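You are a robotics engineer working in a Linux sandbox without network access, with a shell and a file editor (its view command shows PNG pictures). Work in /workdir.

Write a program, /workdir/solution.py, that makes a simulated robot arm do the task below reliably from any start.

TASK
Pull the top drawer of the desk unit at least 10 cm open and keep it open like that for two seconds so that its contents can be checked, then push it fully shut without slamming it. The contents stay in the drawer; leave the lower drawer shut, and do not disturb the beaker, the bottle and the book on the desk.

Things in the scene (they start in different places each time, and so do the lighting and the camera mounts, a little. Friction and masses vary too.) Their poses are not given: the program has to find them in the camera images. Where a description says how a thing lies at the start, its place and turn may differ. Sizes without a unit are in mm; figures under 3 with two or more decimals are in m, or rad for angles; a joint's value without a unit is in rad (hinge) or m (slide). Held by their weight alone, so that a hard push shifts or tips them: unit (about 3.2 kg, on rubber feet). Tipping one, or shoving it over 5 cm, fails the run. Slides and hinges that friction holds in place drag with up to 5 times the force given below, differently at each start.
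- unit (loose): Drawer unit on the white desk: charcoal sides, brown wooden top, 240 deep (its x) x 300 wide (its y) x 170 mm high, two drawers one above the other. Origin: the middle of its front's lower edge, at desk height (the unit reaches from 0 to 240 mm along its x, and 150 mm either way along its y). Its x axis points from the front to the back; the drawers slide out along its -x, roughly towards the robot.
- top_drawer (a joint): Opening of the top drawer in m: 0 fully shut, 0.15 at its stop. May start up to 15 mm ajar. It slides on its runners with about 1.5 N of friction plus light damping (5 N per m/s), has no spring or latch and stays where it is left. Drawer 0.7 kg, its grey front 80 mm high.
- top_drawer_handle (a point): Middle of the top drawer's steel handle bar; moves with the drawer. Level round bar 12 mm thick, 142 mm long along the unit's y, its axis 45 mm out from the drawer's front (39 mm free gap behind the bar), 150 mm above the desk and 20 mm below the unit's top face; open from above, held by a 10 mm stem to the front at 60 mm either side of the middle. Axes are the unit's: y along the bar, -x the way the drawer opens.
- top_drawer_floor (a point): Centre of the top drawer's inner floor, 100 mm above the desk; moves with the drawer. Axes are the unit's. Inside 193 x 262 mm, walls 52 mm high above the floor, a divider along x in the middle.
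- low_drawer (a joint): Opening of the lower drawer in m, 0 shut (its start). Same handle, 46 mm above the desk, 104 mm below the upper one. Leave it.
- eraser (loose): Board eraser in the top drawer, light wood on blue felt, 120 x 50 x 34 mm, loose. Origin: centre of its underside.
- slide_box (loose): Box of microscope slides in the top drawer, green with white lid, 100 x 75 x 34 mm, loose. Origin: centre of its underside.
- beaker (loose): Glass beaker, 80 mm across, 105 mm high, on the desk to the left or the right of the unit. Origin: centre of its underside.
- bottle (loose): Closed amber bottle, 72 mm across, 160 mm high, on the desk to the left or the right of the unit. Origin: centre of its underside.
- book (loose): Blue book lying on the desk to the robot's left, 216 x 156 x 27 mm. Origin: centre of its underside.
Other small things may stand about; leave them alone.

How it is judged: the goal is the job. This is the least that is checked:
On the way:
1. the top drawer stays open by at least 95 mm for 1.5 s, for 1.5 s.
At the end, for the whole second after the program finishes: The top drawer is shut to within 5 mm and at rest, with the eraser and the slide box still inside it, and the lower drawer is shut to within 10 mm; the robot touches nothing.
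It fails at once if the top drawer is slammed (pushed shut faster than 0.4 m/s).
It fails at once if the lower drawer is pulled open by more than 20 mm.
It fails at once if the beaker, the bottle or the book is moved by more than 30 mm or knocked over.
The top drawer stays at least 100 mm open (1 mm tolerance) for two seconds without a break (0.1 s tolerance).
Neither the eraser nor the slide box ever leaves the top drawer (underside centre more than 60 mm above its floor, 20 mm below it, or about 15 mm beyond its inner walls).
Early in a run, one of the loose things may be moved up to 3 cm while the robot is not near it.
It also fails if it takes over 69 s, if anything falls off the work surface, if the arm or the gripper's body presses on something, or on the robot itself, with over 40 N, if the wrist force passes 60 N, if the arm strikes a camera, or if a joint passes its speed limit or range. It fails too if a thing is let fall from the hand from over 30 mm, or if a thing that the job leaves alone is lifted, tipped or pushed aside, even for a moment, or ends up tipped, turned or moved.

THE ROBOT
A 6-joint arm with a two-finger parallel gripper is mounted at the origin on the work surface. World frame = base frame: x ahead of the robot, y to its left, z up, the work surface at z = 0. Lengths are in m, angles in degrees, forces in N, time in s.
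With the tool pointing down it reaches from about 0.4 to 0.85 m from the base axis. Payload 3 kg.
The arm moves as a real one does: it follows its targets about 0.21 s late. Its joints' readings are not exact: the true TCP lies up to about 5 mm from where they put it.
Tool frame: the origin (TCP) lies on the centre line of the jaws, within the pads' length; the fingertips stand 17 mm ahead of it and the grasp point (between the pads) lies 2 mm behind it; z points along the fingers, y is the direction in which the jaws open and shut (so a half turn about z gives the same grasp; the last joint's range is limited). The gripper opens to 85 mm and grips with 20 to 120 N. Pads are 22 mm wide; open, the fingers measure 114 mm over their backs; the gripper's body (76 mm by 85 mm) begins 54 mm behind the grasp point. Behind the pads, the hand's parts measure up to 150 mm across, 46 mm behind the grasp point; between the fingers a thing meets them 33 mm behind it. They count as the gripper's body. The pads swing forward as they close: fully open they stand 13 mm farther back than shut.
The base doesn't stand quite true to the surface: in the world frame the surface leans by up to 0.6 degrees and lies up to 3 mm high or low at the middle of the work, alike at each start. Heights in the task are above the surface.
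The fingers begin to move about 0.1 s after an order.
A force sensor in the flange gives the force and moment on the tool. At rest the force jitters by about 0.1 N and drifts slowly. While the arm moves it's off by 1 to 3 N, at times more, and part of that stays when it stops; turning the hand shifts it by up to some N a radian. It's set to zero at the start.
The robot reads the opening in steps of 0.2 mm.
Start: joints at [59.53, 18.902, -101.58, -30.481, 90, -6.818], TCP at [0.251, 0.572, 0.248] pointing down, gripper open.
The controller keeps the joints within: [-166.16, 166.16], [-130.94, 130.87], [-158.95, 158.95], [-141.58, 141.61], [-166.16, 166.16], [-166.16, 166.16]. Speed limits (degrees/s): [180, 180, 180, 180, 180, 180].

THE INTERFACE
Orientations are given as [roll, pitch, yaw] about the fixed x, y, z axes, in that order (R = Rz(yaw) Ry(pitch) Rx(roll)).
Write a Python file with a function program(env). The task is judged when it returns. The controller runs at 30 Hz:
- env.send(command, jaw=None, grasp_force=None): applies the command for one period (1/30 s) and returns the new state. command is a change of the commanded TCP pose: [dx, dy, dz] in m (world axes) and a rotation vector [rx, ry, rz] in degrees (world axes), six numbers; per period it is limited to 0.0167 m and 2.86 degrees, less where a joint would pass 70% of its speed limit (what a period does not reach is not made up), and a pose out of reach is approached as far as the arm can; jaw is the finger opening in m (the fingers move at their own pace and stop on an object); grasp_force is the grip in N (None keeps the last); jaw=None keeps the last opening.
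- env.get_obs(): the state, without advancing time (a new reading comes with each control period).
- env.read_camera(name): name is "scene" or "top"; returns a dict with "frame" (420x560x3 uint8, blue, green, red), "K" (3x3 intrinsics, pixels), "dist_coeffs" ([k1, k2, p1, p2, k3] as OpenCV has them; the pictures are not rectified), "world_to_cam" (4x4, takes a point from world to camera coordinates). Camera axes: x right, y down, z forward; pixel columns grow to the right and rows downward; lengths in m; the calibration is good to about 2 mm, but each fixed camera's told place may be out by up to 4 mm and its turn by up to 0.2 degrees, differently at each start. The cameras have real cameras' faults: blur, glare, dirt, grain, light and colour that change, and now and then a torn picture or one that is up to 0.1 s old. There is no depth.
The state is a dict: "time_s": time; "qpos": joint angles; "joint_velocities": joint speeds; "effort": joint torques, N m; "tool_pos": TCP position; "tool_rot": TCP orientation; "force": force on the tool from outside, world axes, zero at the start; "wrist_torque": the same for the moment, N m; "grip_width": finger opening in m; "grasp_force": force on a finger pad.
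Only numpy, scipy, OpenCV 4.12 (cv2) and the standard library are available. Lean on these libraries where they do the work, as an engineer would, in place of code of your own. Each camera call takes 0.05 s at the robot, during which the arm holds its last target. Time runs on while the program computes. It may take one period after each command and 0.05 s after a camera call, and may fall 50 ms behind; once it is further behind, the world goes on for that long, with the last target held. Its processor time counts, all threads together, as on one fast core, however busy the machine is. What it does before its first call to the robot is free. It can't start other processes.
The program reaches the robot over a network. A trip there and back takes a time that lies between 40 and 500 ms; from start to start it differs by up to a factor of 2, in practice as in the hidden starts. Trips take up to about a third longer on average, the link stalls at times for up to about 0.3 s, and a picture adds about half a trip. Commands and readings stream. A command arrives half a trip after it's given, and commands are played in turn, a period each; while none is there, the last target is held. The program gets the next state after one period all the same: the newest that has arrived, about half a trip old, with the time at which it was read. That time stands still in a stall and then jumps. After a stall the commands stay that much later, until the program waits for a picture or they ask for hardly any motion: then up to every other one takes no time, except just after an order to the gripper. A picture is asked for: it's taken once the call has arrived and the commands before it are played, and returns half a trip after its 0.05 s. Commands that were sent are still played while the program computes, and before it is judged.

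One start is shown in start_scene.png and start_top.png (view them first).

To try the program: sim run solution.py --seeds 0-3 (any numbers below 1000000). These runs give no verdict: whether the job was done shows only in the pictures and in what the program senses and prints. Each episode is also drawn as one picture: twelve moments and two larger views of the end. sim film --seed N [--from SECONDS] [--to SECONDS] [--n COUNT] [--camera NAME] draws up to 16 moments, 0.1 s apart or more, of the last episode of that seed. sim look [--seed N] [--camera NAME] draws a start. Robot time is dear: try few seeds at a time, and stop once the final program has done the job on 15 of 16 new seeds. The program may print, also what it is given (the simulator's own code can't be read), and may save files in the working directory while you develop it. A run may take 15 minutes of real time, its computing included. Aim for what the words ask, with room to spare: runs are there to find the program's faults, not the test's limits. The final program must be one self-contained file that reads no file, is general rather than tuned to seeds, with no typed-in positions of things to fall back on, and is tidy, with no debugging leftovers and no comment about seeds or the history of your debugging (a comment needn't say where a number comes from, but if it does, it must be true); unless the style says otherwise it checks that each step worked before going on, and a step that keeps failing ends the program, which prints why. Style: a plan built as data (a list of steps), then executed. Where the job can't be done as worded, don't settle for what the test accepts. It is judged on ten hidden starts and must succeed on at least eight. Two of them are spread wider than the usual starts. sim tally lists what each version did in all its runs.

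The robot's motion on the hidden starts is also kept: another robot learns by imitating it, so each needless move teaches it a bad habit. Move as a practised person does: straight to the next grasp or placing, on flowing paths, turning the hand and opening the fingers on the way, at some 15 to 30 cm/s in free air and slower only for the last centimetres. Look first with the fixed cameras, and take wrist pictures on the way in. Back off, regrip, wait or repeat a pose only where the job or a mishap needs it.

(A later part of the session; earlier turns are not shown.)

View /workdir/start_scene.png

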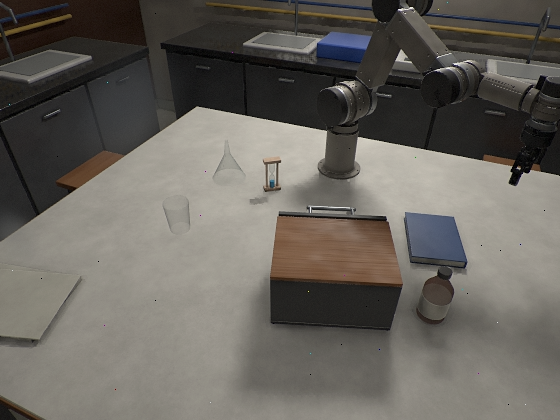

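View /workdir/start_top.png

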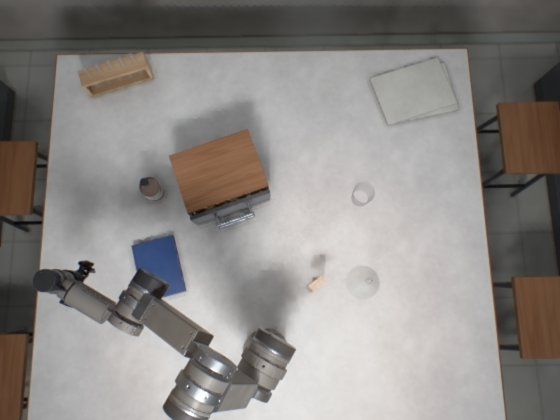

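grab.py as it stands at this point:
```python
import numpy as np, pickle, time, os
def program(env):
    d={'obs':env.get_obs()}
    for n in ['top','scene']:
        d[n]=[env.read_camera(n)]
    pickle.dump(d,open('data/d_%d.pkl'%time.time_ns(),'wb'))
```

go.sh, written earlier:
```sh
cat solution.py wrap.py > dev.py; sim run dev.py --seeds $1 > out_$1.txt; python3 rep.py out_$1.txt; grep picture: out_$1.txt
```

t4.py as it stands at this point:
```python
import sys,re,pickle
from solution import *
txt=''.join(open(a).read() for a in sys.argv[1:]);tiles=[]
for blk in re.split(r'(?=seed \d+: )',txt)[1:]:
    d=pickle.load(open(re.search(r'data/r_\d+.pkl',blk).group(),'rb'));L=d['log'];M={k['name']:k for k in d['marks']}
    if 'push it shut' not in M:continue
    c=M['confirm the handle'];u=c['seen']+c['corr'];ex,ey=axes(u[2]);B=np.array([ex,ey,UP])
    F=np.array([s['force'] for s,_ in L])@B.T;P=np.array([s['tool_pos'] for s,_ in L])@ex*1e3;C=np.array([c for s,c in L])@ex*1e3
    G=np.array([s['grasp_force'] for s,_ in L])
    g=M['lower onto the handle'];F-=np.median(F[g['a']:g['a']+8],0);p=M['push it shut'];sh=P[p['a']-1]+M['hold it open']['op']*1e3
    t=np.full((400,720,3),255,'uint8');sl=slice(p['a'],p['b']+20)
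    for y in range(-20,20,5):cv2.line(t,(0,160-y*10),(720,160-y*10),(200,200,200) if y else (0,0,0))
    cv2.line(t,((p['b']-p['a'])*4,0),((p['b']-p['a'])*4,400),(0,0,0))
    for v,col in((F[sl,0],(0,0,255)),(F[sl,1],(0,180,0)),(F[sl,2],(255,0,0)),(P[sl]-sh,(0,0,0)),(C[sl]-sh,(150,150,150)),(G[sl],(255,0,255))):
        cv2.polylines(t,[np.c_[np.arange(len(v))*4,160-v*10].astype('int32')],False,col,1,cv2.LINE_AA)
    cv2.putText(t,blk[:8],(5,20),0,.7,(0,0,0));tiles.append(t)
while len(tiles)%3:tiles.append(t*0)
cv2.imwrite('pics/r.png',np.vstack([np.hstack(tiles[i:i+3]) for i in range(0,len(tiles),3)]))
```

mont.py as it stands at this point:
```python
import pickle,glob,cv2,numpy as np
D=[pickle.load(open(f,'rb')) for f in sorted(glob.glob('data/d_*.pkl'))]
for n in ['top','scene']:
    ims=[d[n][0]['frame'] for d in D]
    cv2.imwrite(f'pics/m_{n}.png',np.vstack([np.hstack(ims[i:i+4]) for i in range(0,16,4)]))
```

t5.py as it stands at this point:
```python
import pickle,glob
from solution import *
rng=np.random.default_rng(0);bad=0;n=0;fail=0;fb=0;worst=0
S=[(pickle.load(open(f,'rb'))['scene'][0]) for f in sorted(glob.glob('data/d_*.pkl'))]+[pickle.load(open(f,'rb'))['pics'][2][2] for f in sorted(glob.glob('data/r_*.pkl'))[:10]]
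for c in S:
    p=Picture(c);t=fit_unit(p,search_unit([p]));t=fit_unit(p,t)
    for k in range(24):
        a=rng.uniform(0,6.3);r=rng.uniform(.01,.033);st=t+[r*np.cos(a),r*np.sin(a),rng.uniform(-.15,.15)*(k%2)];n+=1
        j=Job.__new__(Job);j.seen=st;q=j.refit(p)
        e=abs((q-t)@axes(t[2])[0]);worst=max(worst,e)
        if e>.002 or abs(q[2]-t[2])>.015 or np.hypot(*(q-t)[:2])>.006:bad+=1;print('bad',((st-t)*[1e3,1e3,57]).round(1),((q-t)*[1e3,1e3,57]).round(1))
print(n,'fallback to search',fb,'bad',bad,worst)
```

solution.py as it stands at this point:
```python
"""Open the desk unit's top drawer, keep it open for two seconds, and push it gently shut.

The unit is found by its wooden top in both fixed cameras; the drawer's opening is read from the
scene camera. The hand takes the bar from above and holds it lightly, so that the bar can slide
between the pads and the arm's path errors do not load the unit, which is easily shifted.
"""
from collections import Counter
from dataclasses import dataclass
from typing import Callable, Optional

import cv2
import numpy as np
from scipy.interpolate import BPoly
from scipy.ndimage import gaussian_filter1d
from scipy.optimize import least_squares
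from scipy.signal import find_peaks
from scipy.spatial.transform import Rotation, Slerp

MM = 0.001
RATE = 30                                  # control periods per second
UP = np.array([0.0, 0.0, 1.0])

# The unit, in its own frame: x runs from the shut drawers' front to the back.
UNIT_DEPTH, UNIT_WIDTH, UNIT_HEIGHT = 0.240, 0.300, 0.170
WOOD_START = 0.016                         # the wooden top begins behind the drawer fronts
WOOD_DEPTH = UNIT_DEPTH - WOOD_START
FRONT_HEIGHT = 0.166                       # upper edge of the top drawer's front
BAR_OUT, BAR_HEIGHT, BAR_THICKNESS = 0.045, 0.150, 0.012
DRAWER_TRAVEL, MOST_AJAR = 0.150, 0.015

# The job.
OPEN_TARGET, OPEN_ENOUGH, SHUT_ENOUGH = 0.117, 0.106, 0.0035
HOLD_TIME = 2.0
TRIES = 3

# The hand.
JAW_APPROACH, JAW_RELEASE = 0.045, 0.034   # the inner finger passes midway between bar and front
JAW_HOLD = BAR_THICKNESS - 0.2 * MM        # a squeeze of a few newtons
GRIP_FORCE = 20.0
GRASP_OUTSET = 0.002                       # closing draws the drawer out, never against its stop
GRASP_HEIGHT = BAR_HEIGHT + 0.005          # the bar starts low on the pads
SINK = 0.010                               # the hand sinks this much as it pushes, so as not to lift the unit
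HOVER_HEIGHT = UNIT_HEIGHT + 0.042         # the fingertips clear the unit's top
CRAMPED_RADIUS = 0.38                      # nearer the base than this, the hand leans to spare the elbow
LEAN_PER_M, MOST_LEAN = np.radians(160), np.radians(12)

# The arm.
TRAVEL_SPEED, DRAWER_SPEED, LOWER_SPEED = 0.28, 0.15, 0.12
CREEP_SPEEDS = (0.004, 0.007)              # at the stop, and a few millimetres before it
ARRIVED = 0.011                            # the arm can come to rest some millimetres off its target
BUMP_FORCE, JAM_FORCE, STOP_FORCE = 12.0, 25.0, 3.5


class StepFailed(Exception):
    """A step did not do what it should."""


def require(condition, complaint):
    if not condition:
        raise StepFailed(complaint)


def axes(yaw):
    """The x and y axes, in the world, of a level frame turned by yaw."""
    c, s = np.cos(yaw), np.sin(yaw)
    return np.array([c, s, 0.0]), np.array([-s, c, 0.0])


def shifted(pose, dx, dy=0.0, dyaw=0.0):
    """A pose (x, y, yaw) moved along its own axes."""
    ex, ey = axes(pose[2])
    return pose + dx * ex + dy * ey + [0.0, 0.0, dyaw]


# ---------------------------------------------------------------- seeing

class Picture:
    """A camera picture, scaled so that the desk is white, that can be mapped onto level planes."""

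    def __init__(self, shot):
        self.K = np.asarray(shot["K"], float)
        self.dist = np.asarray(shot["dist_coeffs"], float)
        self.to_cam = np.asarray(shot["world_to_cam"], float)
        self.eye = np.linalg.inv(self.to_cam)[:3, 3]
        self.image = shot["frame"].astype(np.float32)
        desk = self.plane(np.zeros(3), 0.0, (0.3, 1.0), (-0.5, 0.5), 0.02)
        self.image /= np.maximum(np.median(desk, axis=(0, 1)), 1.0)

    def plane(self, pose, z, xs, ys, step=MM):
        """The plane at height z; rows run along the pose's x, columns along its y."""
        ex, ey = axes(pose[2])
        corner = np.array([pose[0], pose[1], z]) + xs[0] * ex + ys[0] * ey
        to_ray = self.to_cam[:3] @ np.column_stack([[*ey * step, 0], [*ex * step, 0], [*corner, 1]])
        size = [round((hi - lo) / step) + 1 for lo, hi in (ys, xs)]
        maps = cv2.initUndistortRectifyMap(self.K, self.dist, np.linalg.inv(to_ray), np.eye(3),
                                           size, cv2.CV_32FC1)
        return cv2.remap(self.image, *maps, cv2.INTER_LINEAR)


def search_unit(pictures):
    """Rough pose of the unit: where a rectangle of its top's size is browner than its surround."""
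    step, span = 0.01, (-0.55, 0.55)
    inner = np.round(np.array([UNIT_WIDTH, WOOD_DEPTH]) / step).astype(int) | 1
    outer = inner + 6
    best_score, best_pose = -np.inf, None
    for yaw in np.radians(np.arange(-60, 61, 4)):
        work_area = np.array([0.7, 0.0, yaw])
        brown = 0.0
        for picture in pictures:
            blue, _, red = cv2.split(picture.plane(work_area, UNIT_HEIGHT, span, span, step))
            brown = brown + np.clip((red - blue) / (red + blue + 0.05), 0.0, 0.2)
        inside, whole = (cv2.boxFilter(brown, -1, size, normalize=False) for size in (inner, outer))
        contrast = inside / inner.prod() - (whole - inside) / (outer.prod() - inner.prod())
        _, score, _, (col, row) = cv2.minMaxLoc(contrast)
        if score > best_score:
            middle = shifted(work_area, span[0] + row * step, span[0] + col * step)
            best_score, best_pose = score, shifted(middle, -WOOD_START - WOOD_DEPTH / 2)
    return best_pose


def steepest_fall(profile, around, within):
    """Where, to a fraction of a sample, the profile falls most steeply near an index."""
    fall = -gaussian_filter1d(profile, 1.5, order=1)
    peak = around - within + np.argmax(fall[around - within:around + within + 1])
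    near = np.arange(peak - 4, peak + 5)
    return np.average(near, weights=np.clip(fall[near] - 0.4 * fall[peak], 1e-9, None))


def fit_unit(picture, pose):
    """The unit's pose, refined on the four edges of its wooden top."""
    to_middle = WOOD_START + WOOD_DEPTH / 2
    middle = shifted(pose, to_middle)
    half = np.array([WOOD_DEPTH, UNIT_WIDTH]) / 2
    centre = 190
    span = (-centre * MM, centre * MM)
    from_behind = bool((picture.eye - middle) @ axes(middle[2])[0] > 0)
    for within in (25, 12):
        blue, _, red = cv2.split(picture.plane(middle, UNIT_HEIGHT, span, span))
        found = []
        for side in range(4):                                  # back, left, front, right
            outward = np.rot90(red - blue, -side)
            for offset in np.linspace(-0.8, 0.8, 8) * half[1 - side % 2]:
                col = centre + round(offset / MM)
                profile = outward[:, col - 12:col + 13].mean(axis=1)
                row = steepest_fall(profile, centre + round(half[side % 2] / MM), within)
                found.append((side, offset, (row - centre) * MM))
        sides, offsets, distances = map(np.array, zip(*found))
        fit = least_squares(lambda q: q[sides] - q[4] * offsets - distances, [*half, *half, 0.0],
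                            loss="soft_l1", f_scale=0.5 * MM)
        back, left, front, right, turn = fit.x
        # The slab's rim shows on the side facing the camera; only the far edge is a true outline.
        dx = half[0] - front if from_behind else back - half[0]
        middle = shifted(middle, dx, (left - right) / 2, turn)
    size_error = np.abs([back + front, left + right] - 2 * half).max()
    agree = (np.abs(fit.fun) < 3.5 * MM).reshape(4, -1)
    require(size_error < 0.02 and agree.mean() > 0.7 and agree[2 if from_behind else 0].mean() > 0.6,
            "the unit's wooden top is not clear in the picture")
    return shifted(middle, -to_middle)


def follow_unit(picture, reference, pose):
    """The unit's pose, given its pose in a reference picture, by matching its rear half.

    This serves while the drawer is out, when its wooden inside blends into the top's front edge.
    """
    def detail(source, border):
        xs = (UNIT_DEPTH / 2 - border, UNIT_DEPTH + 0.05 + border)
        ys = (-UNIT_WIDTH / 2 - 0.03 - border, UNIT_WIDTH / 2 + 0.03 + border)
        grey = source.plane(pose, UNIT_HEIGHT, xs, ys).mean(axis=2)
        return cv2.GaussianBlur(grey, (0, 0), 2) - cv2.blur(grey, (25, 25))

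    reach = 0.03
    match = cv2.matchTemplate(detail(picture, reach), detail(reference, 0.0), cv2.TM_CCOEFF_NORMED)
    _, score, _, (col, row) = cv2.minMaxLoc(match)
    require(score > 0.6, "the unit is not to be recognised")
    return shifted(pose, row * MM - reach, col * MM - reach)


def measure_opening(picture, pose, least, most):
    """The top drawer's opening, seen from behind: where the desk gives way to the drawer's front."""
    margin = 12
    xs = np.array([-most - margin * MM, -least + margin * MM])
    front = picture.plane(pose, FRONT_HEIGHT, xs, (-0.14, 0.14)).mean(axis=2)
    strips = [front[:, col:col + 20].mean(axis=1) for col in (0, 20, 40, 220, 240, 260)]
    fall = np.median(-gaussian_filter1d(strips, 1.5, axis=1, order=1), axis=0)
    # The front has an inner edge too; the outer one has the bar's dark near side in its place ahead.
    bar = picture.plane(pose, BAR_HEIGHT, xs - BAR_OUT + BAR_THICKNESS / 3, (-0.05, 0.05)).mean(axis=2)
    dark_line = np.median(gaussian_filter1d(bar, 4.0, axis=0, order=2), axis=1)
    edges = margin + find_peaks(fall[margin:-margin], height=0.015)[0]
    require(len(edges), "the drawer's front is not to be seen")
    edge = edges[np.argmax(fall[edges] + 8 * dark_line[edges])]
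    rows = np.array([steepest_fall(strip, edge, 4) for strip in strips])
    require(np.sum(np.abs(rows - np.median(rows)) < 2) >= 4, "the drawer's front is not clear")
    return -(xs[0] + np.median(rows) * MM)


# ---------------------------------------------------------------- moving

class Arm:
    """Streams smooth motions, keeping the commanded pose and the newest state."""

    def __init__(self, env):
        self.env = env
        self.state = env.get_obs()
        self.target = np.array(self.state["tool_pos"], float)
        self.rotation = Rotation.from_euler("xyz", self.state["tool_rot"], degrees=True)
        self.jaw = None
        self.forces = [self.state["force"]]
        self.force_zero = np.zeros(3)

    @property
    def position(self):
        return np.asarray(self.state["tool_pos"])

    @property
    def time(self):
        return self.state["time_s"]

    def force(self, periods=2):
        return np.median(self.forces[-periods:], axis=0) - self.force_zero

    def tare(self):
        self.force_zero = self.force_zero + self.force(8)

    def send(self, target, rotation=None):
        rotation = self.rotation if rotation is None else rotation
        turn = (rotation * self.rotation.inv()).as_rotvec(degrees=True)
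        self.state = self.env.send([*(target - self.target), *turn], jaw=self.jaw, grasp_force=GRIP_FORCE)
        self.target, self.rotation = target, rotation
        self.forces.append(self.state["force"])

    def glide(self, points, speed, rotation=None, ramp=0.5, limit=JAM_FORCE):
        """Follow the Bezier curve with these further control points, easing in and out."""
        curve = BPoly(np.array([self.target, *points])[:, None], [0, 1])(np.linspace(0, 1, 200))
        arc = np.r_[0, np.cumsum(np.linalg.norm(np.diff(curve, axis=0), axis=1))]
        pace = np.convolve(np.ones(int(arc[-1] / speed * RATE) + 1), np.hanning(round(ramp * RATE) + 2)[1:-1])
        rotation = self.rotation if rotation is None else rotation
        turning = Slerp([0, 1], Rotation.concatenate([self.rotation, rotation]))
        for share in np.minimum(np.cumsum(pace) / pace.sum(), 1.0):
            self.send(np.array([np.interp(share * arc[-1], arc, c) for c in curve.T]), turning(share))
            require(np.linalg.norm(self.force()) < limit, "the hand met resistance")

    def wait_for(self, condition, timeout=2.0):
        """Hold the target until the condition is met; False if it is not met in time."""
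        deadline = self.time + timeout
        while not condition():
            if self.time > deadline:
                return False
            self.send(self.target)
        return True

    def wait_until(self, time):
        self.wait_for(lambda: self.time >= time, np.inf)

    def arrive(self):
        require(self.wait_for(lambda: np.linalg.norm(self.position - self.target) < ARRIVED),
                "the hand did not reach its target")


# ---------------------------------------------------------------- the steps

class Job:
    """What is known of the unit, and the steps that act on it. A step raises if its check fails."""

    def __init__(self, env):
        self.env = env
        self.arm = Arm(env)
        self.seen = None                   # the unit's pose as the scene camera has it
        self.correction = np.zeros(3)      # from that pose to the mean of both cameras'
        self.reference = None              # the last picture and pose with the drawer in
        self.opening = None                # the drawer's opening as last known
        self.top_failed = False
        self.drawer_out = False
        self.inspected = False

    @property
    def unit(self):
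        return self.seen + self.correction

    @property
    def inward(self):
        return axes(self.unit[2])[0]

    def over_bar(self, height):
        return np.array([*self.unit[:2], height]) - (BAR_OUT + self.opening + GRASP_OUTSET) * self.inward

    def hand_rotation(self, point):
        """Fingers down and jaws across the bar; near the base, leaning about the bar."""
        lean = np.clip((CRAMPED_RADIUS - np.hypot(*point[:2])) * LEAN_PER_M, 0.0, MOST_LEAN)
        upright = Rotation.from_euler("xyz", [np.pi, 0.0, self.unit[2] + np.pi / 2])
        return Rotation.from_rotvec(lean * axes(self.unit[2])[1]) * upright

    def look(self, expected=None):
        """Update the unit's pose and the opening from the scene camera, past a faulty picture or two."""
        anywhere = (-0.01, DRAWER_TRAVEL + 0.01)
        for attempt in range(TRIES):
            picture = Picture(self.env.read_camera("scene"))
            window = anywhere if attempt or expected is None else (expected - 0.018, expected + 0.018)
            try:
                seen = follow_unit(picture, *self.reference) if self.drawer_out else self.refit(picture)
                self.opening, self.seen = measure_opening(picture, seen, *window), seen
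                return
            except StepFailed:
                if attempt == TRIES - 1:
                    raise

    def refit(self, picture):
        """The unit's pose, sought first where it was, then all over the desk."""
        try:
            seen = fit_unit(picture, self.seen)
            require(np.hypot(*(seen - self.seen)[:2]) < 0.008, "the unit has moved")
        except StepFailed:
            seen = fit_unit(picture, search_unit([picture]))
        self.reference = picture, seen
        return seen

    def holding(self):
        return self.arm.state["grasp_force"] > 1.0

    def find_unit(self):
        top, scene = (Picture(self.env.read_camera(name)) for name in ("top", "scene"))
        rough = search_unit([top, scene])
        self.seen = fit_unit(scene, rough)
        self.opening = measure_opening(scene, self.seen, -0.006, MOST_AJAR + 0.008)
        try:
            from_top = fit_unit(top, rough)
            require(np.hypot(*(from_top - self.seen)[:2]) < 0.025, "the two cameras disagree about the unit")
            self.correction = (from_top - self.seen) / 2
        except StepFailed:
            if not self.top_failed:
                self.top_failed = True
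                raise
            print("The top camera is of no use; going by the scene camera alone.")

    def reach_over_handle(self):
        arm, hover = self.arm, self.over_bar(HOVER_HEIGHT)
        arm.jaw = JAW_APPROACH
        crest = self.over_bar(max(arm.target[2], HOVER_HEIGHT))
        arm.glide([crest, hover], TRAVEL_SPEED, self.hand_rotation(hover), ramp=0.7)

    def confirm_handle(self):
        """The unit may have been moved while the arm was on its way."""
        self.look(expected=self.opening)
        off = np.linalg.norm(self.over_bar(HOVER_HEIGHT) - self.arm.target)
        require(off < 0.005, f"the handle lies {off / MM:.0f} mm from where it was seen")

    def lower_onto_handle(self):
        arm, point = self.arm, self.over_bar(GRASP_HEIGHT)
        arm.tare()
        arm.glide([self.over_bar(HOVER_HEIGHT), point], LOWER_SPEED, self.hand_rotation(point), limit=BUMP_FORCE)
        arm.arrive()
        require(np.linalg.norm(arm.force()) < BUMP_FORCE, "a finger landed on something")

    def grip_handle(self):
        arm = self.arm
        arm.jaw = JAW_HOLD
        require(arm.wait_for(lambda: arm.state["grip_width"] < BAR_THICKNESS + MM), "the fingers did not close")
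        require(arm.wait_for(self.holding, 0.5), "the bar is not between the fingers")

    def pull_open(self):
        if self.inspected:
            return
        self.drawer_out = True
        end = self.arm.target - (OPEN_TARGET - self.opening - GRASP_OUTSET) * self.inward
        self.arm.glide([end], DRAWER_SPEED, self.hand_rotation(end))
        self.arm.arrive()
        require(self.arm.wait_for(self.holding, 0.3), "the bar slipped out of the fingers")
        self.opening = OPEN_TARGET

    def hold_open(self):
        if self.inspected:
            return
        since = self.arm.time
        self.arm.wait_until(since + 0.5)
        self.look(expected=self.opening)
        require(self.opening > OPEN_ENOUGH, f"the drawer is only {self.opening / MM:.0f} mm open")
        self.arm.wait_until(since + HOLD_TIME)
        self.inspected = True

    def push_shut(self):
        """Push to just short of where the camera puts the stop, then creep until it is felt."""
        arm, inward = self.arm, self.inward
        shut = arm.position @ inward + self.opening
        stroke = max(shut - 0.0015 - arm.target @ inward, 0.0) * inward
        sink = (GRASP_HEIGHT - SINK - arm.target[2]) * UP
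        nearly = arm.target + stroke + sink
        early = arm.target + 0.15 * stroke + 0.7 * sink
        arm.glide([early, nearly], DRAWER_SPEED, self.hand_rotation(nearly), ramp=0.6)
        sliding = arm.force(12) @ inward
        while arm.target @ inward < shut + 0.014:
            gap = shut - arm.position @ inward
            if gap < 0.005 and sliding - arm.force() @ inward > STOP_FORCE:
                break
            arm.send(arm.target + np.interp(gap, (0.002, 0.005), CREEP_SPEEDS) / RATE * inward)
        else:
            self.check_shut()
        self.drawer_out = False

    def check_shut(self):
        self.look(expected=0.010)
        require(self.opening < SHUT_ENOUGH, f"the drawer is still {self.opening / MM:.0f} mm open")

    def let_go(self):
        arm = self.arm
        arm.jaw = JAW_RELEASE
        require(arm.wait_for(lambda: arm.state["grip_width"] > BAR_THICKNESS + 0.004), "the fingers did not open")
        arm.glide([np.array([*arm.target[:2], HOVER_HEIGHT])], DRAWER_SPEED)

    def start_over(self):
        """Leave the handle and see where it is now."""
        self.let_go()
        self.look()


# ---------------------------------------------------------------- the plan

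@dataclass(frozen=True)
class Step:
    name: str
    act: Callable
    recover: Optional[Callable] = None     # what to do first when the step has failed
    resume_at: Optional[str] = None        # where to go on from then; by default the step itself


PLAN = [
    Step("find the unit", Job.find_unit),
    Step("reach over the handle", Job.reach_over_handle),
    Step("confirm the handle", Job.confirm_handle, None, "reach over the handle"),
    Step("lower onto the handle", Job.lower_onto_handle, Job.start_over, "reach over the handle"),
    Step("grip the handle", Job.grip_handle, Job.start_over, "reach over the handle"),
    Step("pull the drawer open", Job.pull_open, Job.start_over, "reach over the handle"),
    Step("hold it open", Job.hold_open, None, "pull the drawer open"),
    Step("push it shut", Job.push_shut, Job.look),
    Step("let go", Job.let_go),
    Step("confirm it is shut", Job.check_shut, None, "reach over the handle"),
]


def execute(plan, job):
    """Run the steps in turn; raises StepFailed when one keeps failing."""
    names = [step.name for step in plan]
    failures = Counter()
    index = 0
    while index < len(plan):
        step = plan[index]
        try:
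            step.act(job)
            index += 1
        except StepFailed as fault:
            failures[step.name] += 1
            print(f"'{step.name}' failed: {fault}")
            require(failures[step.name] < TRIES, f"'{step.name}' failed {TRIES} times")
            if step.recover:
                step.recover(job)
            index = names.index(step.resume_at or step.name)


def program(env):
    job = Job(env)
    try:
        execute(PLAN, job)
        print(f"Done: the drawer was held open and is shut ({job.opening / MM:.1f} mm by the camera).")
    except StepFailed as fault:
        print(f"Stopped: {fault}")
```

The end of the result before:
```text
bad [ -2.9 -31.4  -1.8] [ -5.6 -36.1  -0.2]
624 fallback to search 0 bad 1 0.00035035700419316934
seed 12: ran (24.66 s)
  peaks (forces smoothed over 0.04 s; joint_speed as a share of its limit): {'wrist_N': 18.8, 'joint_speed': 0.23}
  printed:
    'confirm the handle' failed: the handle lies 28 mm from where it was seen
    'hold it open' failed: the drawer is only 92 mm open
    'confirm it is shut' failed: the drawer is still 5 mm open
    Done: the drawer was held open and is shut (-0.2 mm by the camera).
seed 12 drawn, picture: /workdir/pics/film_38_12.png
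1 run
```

```bash
cd /workdir; python3 - <<'E'
s=open('solution.py').read()
def rep(a,b):
    global s
    assert s.count(a)==1,a
    s=s.replace(a,b)
rep('''        self.inspected = True
''','''        self.inspected = True
        print(f"Held the drawer {self.opening / MM:.0f} mm open for {self.arm.time - since:.1f} s.")
''')
rep('''        require(off < 0.005, f"the handle lies {off / MM:.0f} mm from where it was seen")
''','''        require(off < 0.005, f"the handle lies {off / MM:.0f} mm from where it was seen")
        self.untouched = self.seen
''')
rep('''        self.reference = None  ''','''        self.untouched = None              # that pose just before the handle was taken
        self.reference = None  ''')
rep('''        self.correction = np.zeros(3)      # from that pose to the mean of both cameras'
''','''        self.correction = np.zeros(3)      # from that pose to the mean of both cameras'
''')
rep('''        print(f"Done: the drawer was held open and is shut ({job.opening / MM:.1f} mm by the camera).")
''','''        shift = np.hypot(*(job.seen - job.untouched)[:2])
        print(f"Done: the drawer is shut ({job.opening / MM:+.1f} mm); the unit shifted {shift / MM:.0f} mm.")
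''')
open('solution.py','w').write(s)
E
sed -n '1,52p;178,420p' solution.py; awk 'length>120' solution.py; sim run solution.py --seeds 100-107
```

```text
"""Open the desk unit's top drawer, keep it open for two seconds, and push it gently shut.

The unit is found by its wooden top in both fixed cameras; the drawer's opening is read from the
scene camera. The hand takes the bar from above and holds it lightly, so that the bar can slide
between the pads and the arm's path errors do not load the unit, which is easily shifted.
"""
from collections import Counter
from dataclasses import dataclass
from typing import Callable, Optional

import cv2
import numpy as np
from scipy.interpolate import BPoly
from scipy.ndimage import gaussian_filter1d
from scipy.optimize import least_squares
from scipy.signal import find_peaks
from scipy.spatial.transform import Rotation, Slerp

MM = 0.001
RATE = 30                                  # control periods per second
UP = np.array([0.0, 0.0, 1.0])

# The unit, in its own frame: x runs from the shut drawers' front to the back.
UNIT_DEPTH, UNIT_WIDTH, UNIT_HEIGHT = 0.240, 0.300, 0.170
WOOD_START = 0.016                         # the wooden top begins behind the drawer fronts
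WOOD_DEPTH = UNIT_DEPTH - WOOD_START
FRONT_HEIGHT = 0.166                       # upper edge of the top drawer's front
BAR_OUT, BAR_HEIGHT, BAR_THICKNESS = 0.045, 0.150, 0.012
DRAWER_TRAVEL, MOST_AJAR = 0.150, 0.015

# The job.
OPEN_TARGET, OPEN_ENOUGH, SHUT_ENOUGH = 0.117, 0.106, 0.0035
HOLD_TIME = 2.0
TRIES = 3

# The hand.
JAW_APPROACH, JAW_RELEASE = 0.045, 0.034   # the inner finger passes midway between bar and front
JAW_HOLD = BAR_THICKNESS - 0.2 * MM        # a squeeze of a few newtons
GRIP_FORCE = 20.0
GRASP_OUTSET = 0.002                       # closing draws the drawer out, never against its stop
GRASP_HEIGHT = BAR_HEIGHT + 0.005          # the bar starts low on the pads
SINK = 0.010                               # the hand sinks this much as it pushes, so as not to lift the unit
HOVER_HEIGHT = UNIT_HEIGHT + 0.042         # the fingertips clear the unit's top
CRAMPED_RADIUS = 0.38                      # nearer the base than this, the hand leans to spare the elbow
LEAN_PER_M, MOST_LEAN = np.radians(160), np.radians(12)

# The arm.
TRAVEL_SPEED, DRAWER_SPEED, LOWER_SPEED = 0.28, 0.15, 0.12
CREEP_SPEEDS = (0.004, 0.007)              # at the stop, and a few millimetres before it
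ARRIVED = 0.011                            # the arm can come to rest some millimetres off its target
BUMP_FORCE, JAM_FORCE, STOP_FORCE = 12.0, 25.0, 3.5


def measure_opening(picture, pose, least, most):
    """The top drawer's opening, seen from behind: where the desk gives way to the drawer's front."""
    margin = 12
    xs = np.array([-most - margin * MM, -least + margin * MM])
    front = picture.plane(pose, FRONT_HEIGHT, xs, (-0.14, 0.14)).mean(axis=2)
    strips = [front[:, col:col + 20].mean(axis=1) for col in (0, 20, 40, 220, 240, 260)]
    fall = np.median(-gaussian_filter1d(strips, 1.5, axis=1, order=1), axis=0)
    # The front has an inner edge too; the outer one has the bar's dark near side in its place ahead.
    bar = picture.plane(pose, BAR_HEIGHT, xs - BAR_OUT + BAR_THICKNESS / 3, (-0.05, 0.05)).mean(axis=2)
    dark_line = np.median(gaussian_filter1d(bar, 4.0, axis=0, order=2), axis=1)
    edges = margin + find_peaks(fall[margin:-margin], height=0.015)[0]
    require(len(edges), "the drawer's front is not to be seen")
    edge = edges[np.argmax(fall[edges] + 8 * dark_line[edges])]
    rows = np.array([steepest_fall(strip, edge, 4) for strip in strips])
    require(np.sum(np.abs(rows - np.median(rows)) < 2) >= 4, "the drawer's front is not clear")
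    return -(xs[0] + np.median(rows) * MM)


# ---------------------------------------------------------------- moving

class Arm:
    """Streams smooth motions, keeping the commanded pose and the newest state."""

    def __init__(self, env):
        self.env = env
        self.state = env.get_obs()
        self.target = np.array(self.state["tool_pos"], float)
        self.rotation = Rotation.from_euler("xyz", self.state["tool_rot"], degrees=True)
        self.jaw = None
        self.forces = [self.state["force"]]
        self.force_zero = np.zeros(3)

    @property
    def position(self):
        return np.asarray(self.state["tool_pos"])

    @property
    def time(self):
        return self.state["time_s"]

    def force(self, periods=2):
        return np.median(self.forces[-periods:], axis=0) - self.force_zero

    def tare(self):
        self.force_zero = self.force_zero + self.force(8)

    def send(self, target, rotation=None):
        rotation = self.rotation if rotation is None else rotation
        turn = (rotation * self.rotation.inv()).as_rotvec(degrees=True)
        self.state = self.env.send([*(target - self.target), *turn], jaw=self.jaw, grasp_force=GRIP_FORCE)
        self.target, self.rotation = target, rotation
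        self.forces.append(self.state["force"])

    def glide(self, points, speed, rotation=None, ramp=0.5, limit=JAM_FORCE):
        """Follow the Bezier curve with these further control points, easing in and out."""
        curve = BPoly(np.array([self.target, *points])[:, None], [0, 1])(np.linspace(0, 1, 200))
        arc = np.r_[0, np.cumsum(np.linalg.norm(np.diff(curve, axis=0), axis=1))]
        pace = np.convolve(np.ones(int(arc[-1] / speed * RATE) + 1), np.hanning(round(ramp * RATE) + 2)[1:-1])
        rotation = self.rotation if rotation is None else rotation
        turning = Slerp([0, 1], Rotation.concatenate([self.rotation, rotation]))
        for share in np.minimum(np.cumsum(pace) / pace.sum(), 1.0):
            self.send(np.array([np.interp(share * arc[-1], arc, c) for c in curve.T]), turning(share))
            require(np.linalg.norm(self.force()) < limit, "the hand met resistance")

    def wait_for(self, condition, timeout=2.0):
        """Hold the target until the condition is met; False if it is not met in time."""
        deadline = self.time + timeout
        while not condition():
            if self.time > deadline:
                return False
            self.send(self.target)
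        return True

    def wait_until(self, time):
        self.wait_for(lambda: self.time >= time, np.inf)

    def arrive(self):
        require(self.wait_for(lambda: np.linalg.norm(self.position - self.target) < ARRIVED),
                "the hand did not reach its target")


# ---------------------------------------------------------------- the steps

class Job:
    """What is known of the unit, and the steps that act on it. A step raises if its check fails."""

    def __init__(self, env):
        self.env = env
        self.arm = Arm(env)
        self.seen = None                   # the unit's pose as the scene camera has it
        self.correction = np.zeros(3)      # from that pose to the mean of both cameras'
        self.untouched = None              # that pose just before the handle was taken
        self.reference = None              # the last picture and pose with the drawer in
        self.opening = None                # the drawer's opening as last known
        self.top_failed = False
        self.drawer_out = False
        self.inspected = False

    @property
    def unit(self):
        return self.seen + self.correction

    @property
    def inward(self):
        return axes(self.unit[2])[0]

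    def over_bar(self, height):
        return np.array([*self.unit[:2], height]) - (BAR_OUT + self.opening + GRASP_OUTSET) * self.inward

    def hand_rotation(self, point):
        """Fingers down and jaws across the bar; near the base, leaning about the bar."""
        lean = np.clip((CRAMPED_RADIUS - np.hypot(*point[:2])) * LEAN_PER_M, 0.0, MOST_LEAN)
        upright = Rotation.from_euler("xyz", [np.pi, 0.0, self.unit[2] + np.pi / 2])
        return Rotation.from_rotvec(lean * axes(self.unit[2])[1]) * upright

    def look(self, expected=None):
        """Update the unit's pose and the opening from the scene camera, past a faulty picture or two."""
        anywhere = (-0.01, DRAWER_TRAVEL + 0.01)
        for attempt in range(TRIES):
            picture = Picture(self.env.read_camera("scene"))
            window = anywhere if attempt or expected is None else (expected - 0.018, expected + 0.018)
            try:
                seen = follow_unit(picture, *self.reference) if self.drawer_out else self.refit(picture)
                self.opening, self.seen = measure_opening(picture, seen, *window), seen
                return
            except StepFailed:
                if attempt == TRIES - 1:
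                    raise

    def refit(self, picture):
        """The unit's pose, sought first where it was, then all over the desk."""
        try:
            seen = fit_unit(picture, self.seen)
            require(np.hypot(*(seen - self.seen)[:2]) < 0.008, "the unit has moved")
        except StepFailed:
            seen = fit_unit(picture, search_unit([picture]))
        self.reference = picture, seen
        return seen

    def holding(self):
        return self.arm.state["grasp_force"] > 1.0

    def find_unit(self):
        top, scene = (Picture(self.env.read_camera(name)) for name in ("top", "scene"))
        rough = search_unit([top, scene])
        self.seen = fit_unit(scene, rough)
        self.opening = measure_opening(scene, self.seen, -0.006, MOST_AJAR + 0.008)
        try:
            from_top = fit_unit(top, rough)
            require(np.hypot(*(from_top - self.seen)[:2]) < 0.025, "the two cameras disagree about the unit")
            self.correction = (from_top - self.seen) / 2
        except StepFailed:
            if not self.top_failed:
                self.top_failed = True
                raise
            print("The top camera is of no use; going by the scene camera alone.")

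    def reach_over_handle(self):
        arm, hover = self.arm, self.over_bar(HOVER_HEIGHT)
        arm.jaw = JAW_APPROACH
        crest = self.over_bar(max(arm.target[2], HOVER_HEIGHT))
        arm.glide([crest, hover], TRAVEL_SPEED, self.hand_rotation(hover), ramp=0.7)

    def confirm_handle(self):
        """The unit may have been moved while the arm was on its way."""
        self.look(expected=self.opening)
        off = np.linalg.norm(self.over_bar(HOVER_HEIGHT) - self.arm.target)
        require(off < 0.005, f"the handle lies {off / MM:.0f} mm from where it was seen")
        self.untouched = self.seen

    def lower_onto_handle(self):
        arm, point = self.arm, self.over_bar(GRASP_HEIGHT)
        arm.tare()
        arm.glide([self.over_bar(HOVER_HEIGHT), point], LOWER_SPEED, self.hand_rotation(point), limit=BUMP_FORCE)
        arm.arrive()
        require(np.linalg.norm(arm.force()) < BUMP_FORCE, "a finger landed on something")

    def grip_handle(self):
        arm = self.arm
        arm.jaw = JAW_HOLD
        require(arm.wait_for(lambda: arm.state["grip_width"] < BAR_THICKNESS + MM), "the fingers did not close")
        require(arm.wait_for(self.holding, 0.5), "the bar is not between the fingers")

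    def pull_open(self):
        if self.inspected:
            return
        self.drawer_out = True
        end = self.arm.target - (OPEN_TARGET - self.opening - GRASP_OUTSET) * self.inward
        self.arm.glide([end], DRAWER_SPEED, self.hand_rotation(end))
        self.arm.arrive()
        require(self.arm.wait_for(self.holding, 0.3), "the bar slipped out of the fingers")
        self.opening = OPEN_TARGET

    def hold_open(self):
        if self.inspected:
            return
        since = self.arm.time
        self.arm.wait_until(since + 0.5)
        self.look(expected=self.opening)
        require(self.opening > OPEN_ENOUGH, f"the drawer is only {self.opening / MM:.0f} mm open")
        self.arm.wait_until(since + HOLD_TIME)
        self.inspected = True
        print(f"Held the drawer {self.opening / MM:.0f} mm open for {self.arm.time - since:.1f} s.")

    def push_shut(self):
        """Push to just short of where the camera puts the stop, then creep until it is felt."""
        arm, inward = self.arm, self.inward
        shut = arm.position @ inward + self.opening
        stroke = max(shut - 0.0015 - arm.target @ inward, 0.0) * inward
        sink = (GRASP_HEIGHT - SINK - arm.target[2]) * UP
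        nearly = arm.target + stroke + sink
        early = arm.target + 0.15 * stroke + 0.7 * sink
        arm.glide([early, nearly], DRAWER_SPEED, self.hand_rotation(nearly), ramp=0.6)
        sliding = arm.force(12) @ inward
        while arm.target @ inward < shut + 0.014:
            gap = shut - arm.position @ inward
            if gap < 0.005 and sliding - arm.force() @ inward > STOP_FORCE:
                break
            arm.send(arm.target + np.interp(gap, (0.002, 0.005), CREEP_SPEEDS) / RATE * inward)
        else:
            self.check_shut()
        self.drawer_out = False

    def check_shut(self):
        self.look(expected=0.010)
        require(self.opening < SHUT_ENOUGH, f"the drawer is still {self.opening / MM:.0f} mm open")

    def let_go(self):
        arm = self.arm
        arm.jaw = JAW_RELEASE
        require(arm.wait_for(lambda: arm.state["grip_width"] > BAR_THICKNESS + 0.004), "the fingers did not open")
        arm.glide([np.array([*arm.target[:2], HOVER_HEIGHT])], DRAWER_SPEED)

    def start_over(self):
        """Leave the handle and see where it is now."""
        self.let_go()
        self.look()


# ---------------------------------------------------------------- the plan

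@dataclass(frozen=True)
seed 100: ran (13.91 s, 0.05 s of it while the program computed)
  peaks (forces smoothed over 0.04 s; joint_speed as a share of its limit): {'wrist_N': 26.07, 'joint_speed': 0.2}
  printed:
    Held the drawer 122 mm open for 2.0 s.
    Done: the drawer is shut (-0.1 mm); the unit shifted 1 mm.
seed 101: ran (14.17 s)
  peaks (forces smoothed over 0.04 s; joint_speed as a share of its limit): {'wrist_N': 37.19, 'joint_speed': 0.25}
  printed:
    Held the drawer 119 mm open for 2.2 s.
    Done: the drawer is shut (-0.0 mm); the unit shifted 2 mm.
seed 102: ran (15.39 s)
  peaks (forces smoothed over 0.04 s; joint_speed as a share of its limit): {'wrist_N': 28.94, 'joint_speed': 0.23}
  printed:
    Held the drawer 119 mm open for 2.0 s.
    Done: the drawer is shut (+0.1 mm); the unit shifted 5 mm.
seed 103: ran (15.48 s)
  peaks (forces smoothed over 0.04 s; joint_speed as a share of its limit): {'wrist_N': 18.74, 'joint_speed': 0.27}
  printed:
    Held the drawer 117 mm open for 2.0 s.
    Done: the drawer is shut (+0.2 mm); the unit shifted 3 mm.
seed 104: ran (14.24 s)
  peaks (forces smoothed over 0.04 s; joint_speed as a share of its limit): {'wrist_N': 30.05, 'joint_speed': 0.19}
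  printed:
    Held the drawer 123 mm open for 2.0 s.
    Done: the drawer is shut (-0.4 mm); the unit shifted 1 mm.
seed 105: ran (13.89 s)
  peaks (forces smoothed over 0.04 s; joint_speed as a share of its limit): {'wrist_N': 26.08, 'joint_speed': 0.24}
  printed:
    Held the drawer 124 mm open for 2.0 s.
    Done: the drawer is shut (+0.0 mm); the unit shifted 2 mm.
seed 106: ran (13.99 s)
  peaks (forces smoothed over 0.04 s; joint_speed as a share of its limit): {'wrist_N': 33.4, 'joint_speed': 0.23}
  printed:
    Held the drawer 123 mm open for 2.0 s.
    Done: the drawer is shut (-0.0 mm); the unit shifted 1 mm.
seed 107: ran (3.39 s)
  peaks (forces smoothed over 0.04 s; joint_speed as a share of its limit): {'wrist_N': 0.03, 'joint_speed': 0.0}
  printed:
    'find the unit' failed: the unit's wooden top is not clear in the picture
    'find the unit' failed: the unit's wooden top is not clear in the picture
    'find the unit' failed: the unit's wooden top is not clear in the picture
    Stopped: 'find the unit' failed 3 times
seed 100 drawn, picture: /workdir/pics/film_46_100.png
seed 101 drawn, picture: /workdir/pics/film_46_101.png
seed 102 drawn, picture: /workdir/pics/film_46_102.png
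seed 103 drawn, picture: /workdir/pics/film_46_103.png
seed 104 drawn, picture: /workdir/pics/film_46_104.png
seed 105 drawn, picture: /workdir/pics/film_46_105.png
seed 106 drawn, picture: /workdir/pics/film_46_106.png
8 run
```

```bash
cd /workdir; bash go.sh 101,106,107; python3 t4.py out_101,106,107.txt; cat > t6.py <<'E'
import re,pickle
from solution import *
f=re.findall(r'data/r_\d+.pkl',open('out_101,106,107.txt').read())[-1]
d=pickle.load(open(f,'rb'));P=[Picture(c) for n,i,c in d['pics'][:2]];r=search_unit(P);print(r)
a=np.hstack([c['frame'] for n,i,c in d['pics'][:2]]);b=np.hstack([p.plane(r,.17,(-.1,.319),(-.28,.279))*150 for p in P])
c=np.hstack([p.plane(r,.17,(-.1,.319),(-.28,.279)) for p in P]);c=(c[...,2]-c[...,0])*400+60
cv2.imwrite('pics/r2.png',np.vstack([a,b,np.dstack([c]*3)]).clip(0,255).astype('uint8'))
E
python3 t6.py
```

View /workdir/pics/r2.png

View /workdir/pics/r.png

```text
seed 101: ran (14.17 s) {'wrist_N': 37.19, 'joint_speed': 0.25} ['Done']
   unit [596.9 -23.4   3.7] moved [-0.3 -0.1] ajar 11.6 open 118.9 end -0.0 | xerr fused 1.8 scene -0.4 top 4.1 graspErr 1.9 holdshift [ 0.  0.] travel-open -0.2 shift [ 1.7  0. ]
   F lower [ 1.4  1.5  1.5] pull [ 7.2  2.4  8. ] hold [ 3.4  1.  -6.3] push [ 28.9   6.4  24.2] z 149.4..156.0 t>100 3.09 vpush 147 q3 -143 times [  0.6   3.6   3.6   5.1   5.6   6.9   9.1  11.2  12.5  12.5]
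seed 106: ran (13.99 s) {'wrist_N': 33.4, 'joint_speed': 0.23} ['Done']
   unit [631.2 -23.4  -1.3] moved [-0.  -0.3] ajar 0.1 open 123.3 end -0.0 | xerr fused 4.7 scene 3.4 top 6.0 graspErr 6.3 holdshift [ 0.  0.] travel-open -1.7 shift [ 1.4 -0. ]
   F lower [ 1.4  0.7  1. ] pull [ 6.2  2.6  6.9] hold [ 3.4  0.3 -7.5] push [ 29.6   7.1  24.4] z 149.8..156.2 t>100 2.92 vpush 145 q3 -138 times [  0.5   3.4   3.4   5.2   5.8   7.1   9.1  11.   12.2  12.2]
seed 107: ran (3.39 s) {'wrist_N': 0.03, 'joint_speed': 0.0} ["'find the unit' failed: the unit's wooden top is not clear in the picture", "'find the unit' failed: the unit's wooden top is not clear in the picture", "'find the unit' failed: the unit's wooden top is not clear in the picture", "Stopped 'find the unit' failed 3 times"]
seed 101 drawn, picture: /workdir/pics/film_49_101.png
seed 106 drawn, picture: /workdir/pics/film_49_106.png
[ 0.55344033 -0.02059762  0.13962634]
```

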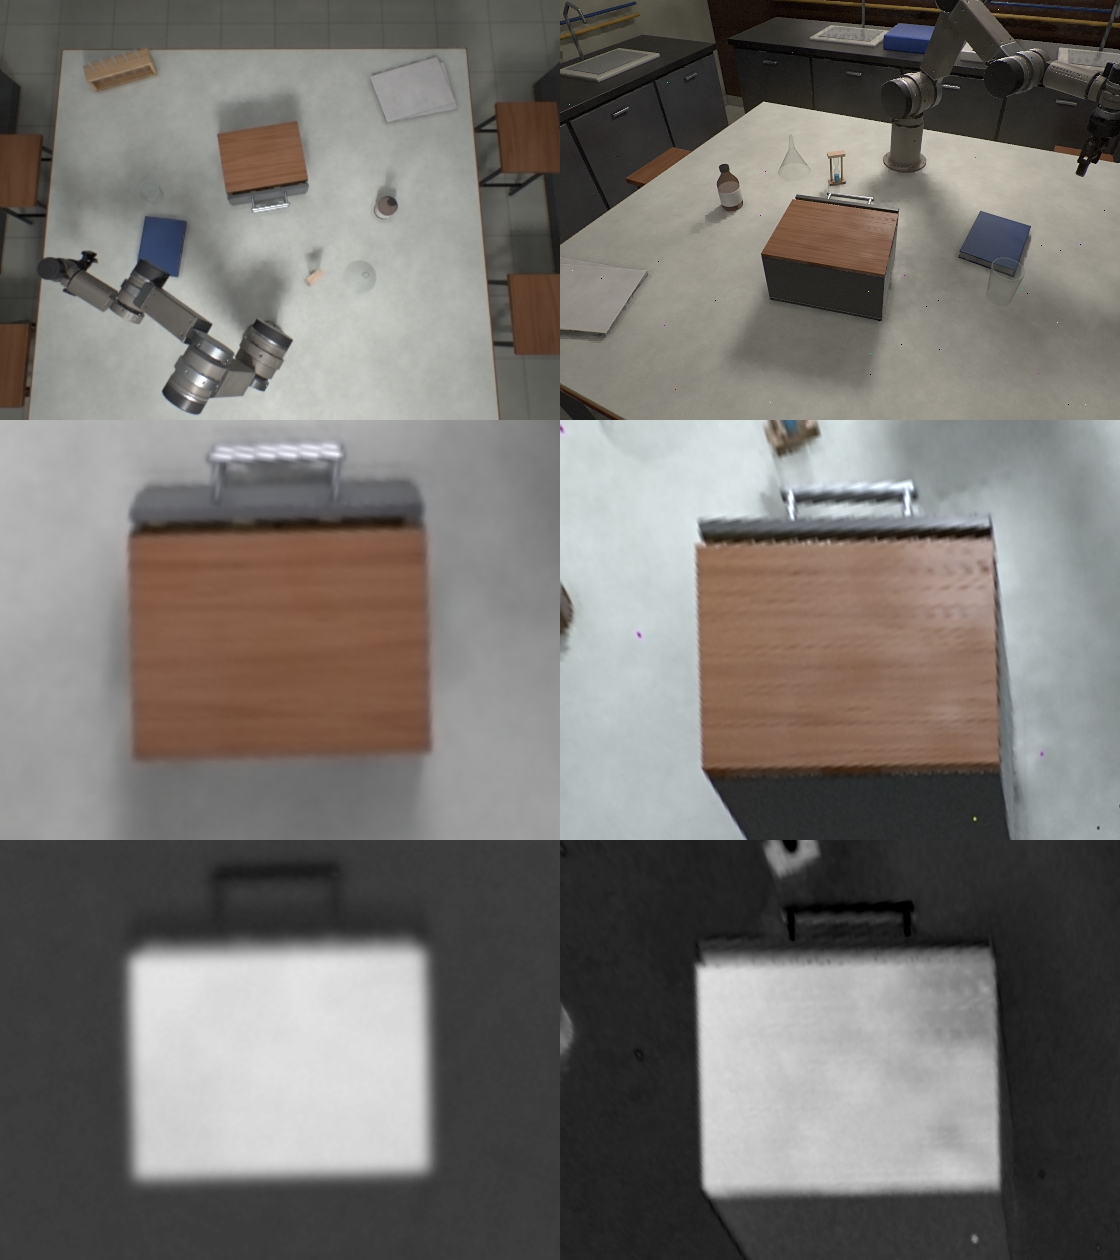

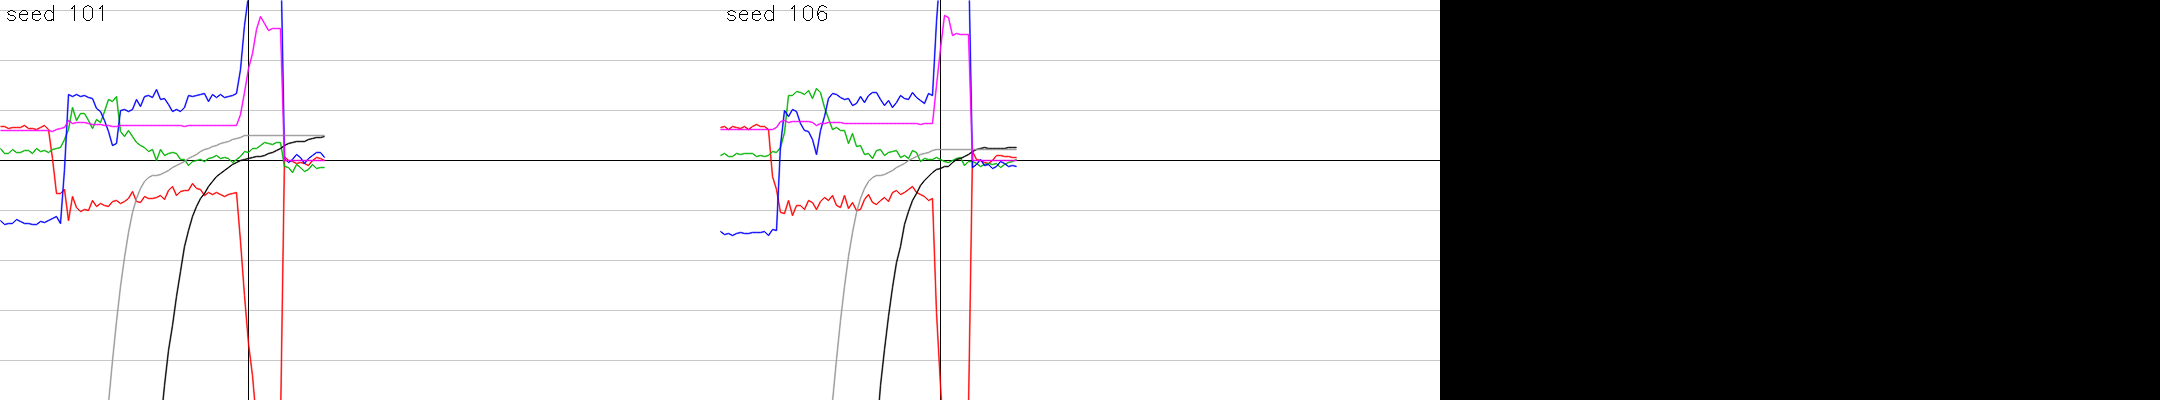

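```bash
cd /workdir; sim run grab.py --seeds 200-229 | grep -c ran; python3 - <<'E'
s=open('solution.py').read()
def rep(a,b):
    global s
    assert s.count(a)==1,a
    s=s.replace(a,b)
rep('''            outward = np.rot90(red - blue, -side)
''','''            # Colour is smeared over the gap at the front; the drop in brightness there is sharp.
            outward = np.rot90(2 * red - blue if side == 2 else red - blue, -side)
''')
rep("shut - 0.0015 - arm","shut - 0.0025 - arm")
rep('''        early = arm.target + 0.15 * stroke + 0.7 * sink
        arm.glide([early, nearly], DRAWER_SPEED, self.hand_rotation(nearly), ramp=0.6)
        sliding = arm.force(12) @ inward
''','''        path = [arm.target + 0.1 * stroke + 0.7 * sink, nearly - 0.3 * stroke, nearly]
        arm.glide(path, DRAWER_SPEED, self.hand_rotation(nearly), ramp=0.6)
        sliding = arm.force(12) @ inward
        caught_up = arm.time + 0.5         # until then the lagging readings overstate the gap
''')
rep('''            arm.send(arm.target + np.interp(gap, (0.002, 0.005), CREEP_SPEEDS) / RATE * inward)
''','''            speed = np.interp(gap if arm.time > caught_up else 0.0, (0.002, 0.005), CREEP_SPEEDS)
            arm.send(arm.target + speed / RATE * inward)
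''')
rep('CREEP_SPEEDS = (0.004, 0.007)','CREEP_SPEEDS = (0.003, 0.008)')
rep("never against its stop","not against its stop")
open('solution.py','w').write(s)
E
cat > t7.py <<'E'
import pickle,glob,sys,numpy as np
np.set_printoptions(precision=1,suppress=True,linewidth=220)
src=open('solution.py').read().replace("    require(size_error <","    INFO[:]=[size_error*1e3,agree.sum(1),(np.abs(fit.fun)<1.5*MM).reshape(4,-1).sum(1)[2]]\n    require(size_error <")
pairs=[];ends=[]
for f in sorted(glob.glob('data/d_*.pkl')):d=pickle.load(open(f,'rb'));pairs.append((d['top'][0],d['scene'][0]))
seen=set()
for f in sorted(glob.glob('data/r_*.pkl'))[::-1]:
    d=pickle.load(open(f,'rb'));k=d['pics'][0][2]['world_to_cam'].tobytes()
    if k in seen:continue
    seen.add(k)
    if len(seen)<=3:pairs.append((d['pics'][0][2],d['pics'][1][2]))
    if d['marks'][-1]['name'].startswith('confirm it'):ends.append((d['pics'][-1][2],d['marks'][-1]['seen']))
R={}
for name,feat in(('old','red - blue'),('2R-B','2 * red - blue'),('R','red')):
    g={'INFO':[],'__name__':'__main__'};exec(src.replace('2 * red - blue if',feat+' if'),g);out=[]
    for i,pr in enumerate(pairs):
        P=[g['Picture'](c) for c in pr];r=g['search_unit'](P);row=[]
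        for k,p in enumerate(P):
            try:q=g['fit_unit'](p,r)
            except Exception as e:q=np.full(3,np.nan)
            I=g['INFO'];row.append(q)
            if np.isnan(q[0]) or I[1].min()<7 or I[0]>12 or (k and I[2]<7):print(name,i,'top scene'.split()[k],'FAIL' if np.isnan(q[0]) else '',np.round(I[0],1),I[1],I[2])
        try:o=g['measure_opening'](P[1],row[1],-.006,.023)
        except Exception as e:o=np.nan;print(name,i,'open fail')
        out.append([*(row[1]-row[0])*[1e3,1e3,57.3],o*1e3,*row[0]*[1e3,1e3,57.3]])
    R[name]=out=np.array(out);print(name,'diff mean',np.nanmean(out[:,:3],0),'sd',np.nanstd(out[:,:3],0),'ajar',np.sort(out[:,3]))
    print(' ends',np.array([g['measure_opening'](p,g['fit_unit'](p,s),-.008,.028)*1e3 for c,s in ends for p in[g['Picture'](c)]]))
print(R['2R-B'][:,3]-R['old'][:,3]);print(np.nanmin(out,0),np.nanmax(out,0))
E
python3 t7.py
```

```text
30
old 1 scene  4.2 [5 8 8 8] 8
old 2 scene  4.2 [8 8 6 8] 6
old 4 top  6.7 [8 8 6 8] 6
old 11 top  12.1 [8 8 6 8] 6
old 18 scene  12.6 [8 8 8 8] 7
old 19 scene  8.5 [6 8 8 8] 8
old 21 scene  12.6 [8 8 6 8] 5
old 23 scene  12.1 [8 8 8 8] 8
old 25 top  2.5 [8 8 6 8] 5
old 25 scene  11.9 [8 8 5 8] 0
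old 26 scene  8.9 [8 8 5 8] 4
old 29 top  3.5 [8 8 8 6] 8
old 30 scene  3.3 [6 8 8 8] 8
old 35 scene  10.6 [6 8 8 8] 8
old 36 scene  11.1 [6 8 8 8] 8
old 37 scene  10.0 [6 8 8 8] 8
old 48 scene FAIL 10.2 [8 8 4 8] 1
old 48 open fail
old diff mean [ 4.4  3.  -0.2] sd [4.9 4.  0.2] ajar [-0.3  0.1  0.9  0.9  1.3  1.8  1.8  1.9  2.   2.   2.4  2.5  2.7  2.7  2.9  3.   3.1  3.3  3.5  3.6  4.2  5.   5.4  5.5  6.2  7.5  7.6  7.7  7.8  8.7  8.9  9.6 10.3 10.4 10.9 11.1 11.2 11.9 12.1 12.4 13.1 13.2 13.5
 13.7 13.7 14.  14.7 15.   nan]
 ends [-0.  -0.   0.2 -0.   0.5  0.6 -0.6  0.4 -0.1 -0.3 -0. ]
2R-B 1 scene  4.2 [5 8 8 8] 8
2R-B 2 top  1.8 [8 8 5 8] 5
2R-B 8 top  11.9 [8 8 6 8] 6
2R-B 9 scene  3.3 [8 8 5 8] 4
2R-B 11 top  11.3 [8 8 5 8] 5
2R-B 29 top  1.7 [8 8 8 6] 8
2R-B 30 scene  3.3 [6 8 8 8] 8
2R-B 35 scene  2.2 [8 8 5 8] 4
2R-B 36 scene  11.0 [6 8 8 8] 8
2R-B 37 scene  8.4 [6 8 8 8] 8
2R-B diff mean [ 5.2  3.2 -0.2] sd [4.5 4.1 0.2] ajar [-0.1  0.5  0.6  1.6  2.2  2.2  2.3  2.4  2.6  2.7  2.7  2.9  3.   3.2  4.2  4.5  4.6  5.1  5.4  6.3  7.   7.2  7.4  7.8  8.1  8.2  8.2  8.8  9.   9.2 10.2 10.4 11.  11.1 11.2 11.3 11.8 12.2 12.4 12.4 12.9 13.1 13.3
 13.3 13.4 13.5 13.7 14.2 14.9]
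Traceback (most recent call last):
  File "/workdir/t7.py", line 27, in <module>
    print(' ends',np.array([g['measure_opening'](p,g['fit_unit'](p,s),-.008,.028)*1e3 for c,s in ends for p in[g['Picture'](c)]]))
                                                   ~~~~~~~~~~~~~^^^^^
  File "<string>", line 158, in fit_unit
  File "<string>", line 60, in require
StepFailed: the unit's wooden top is not clear in the picture
```

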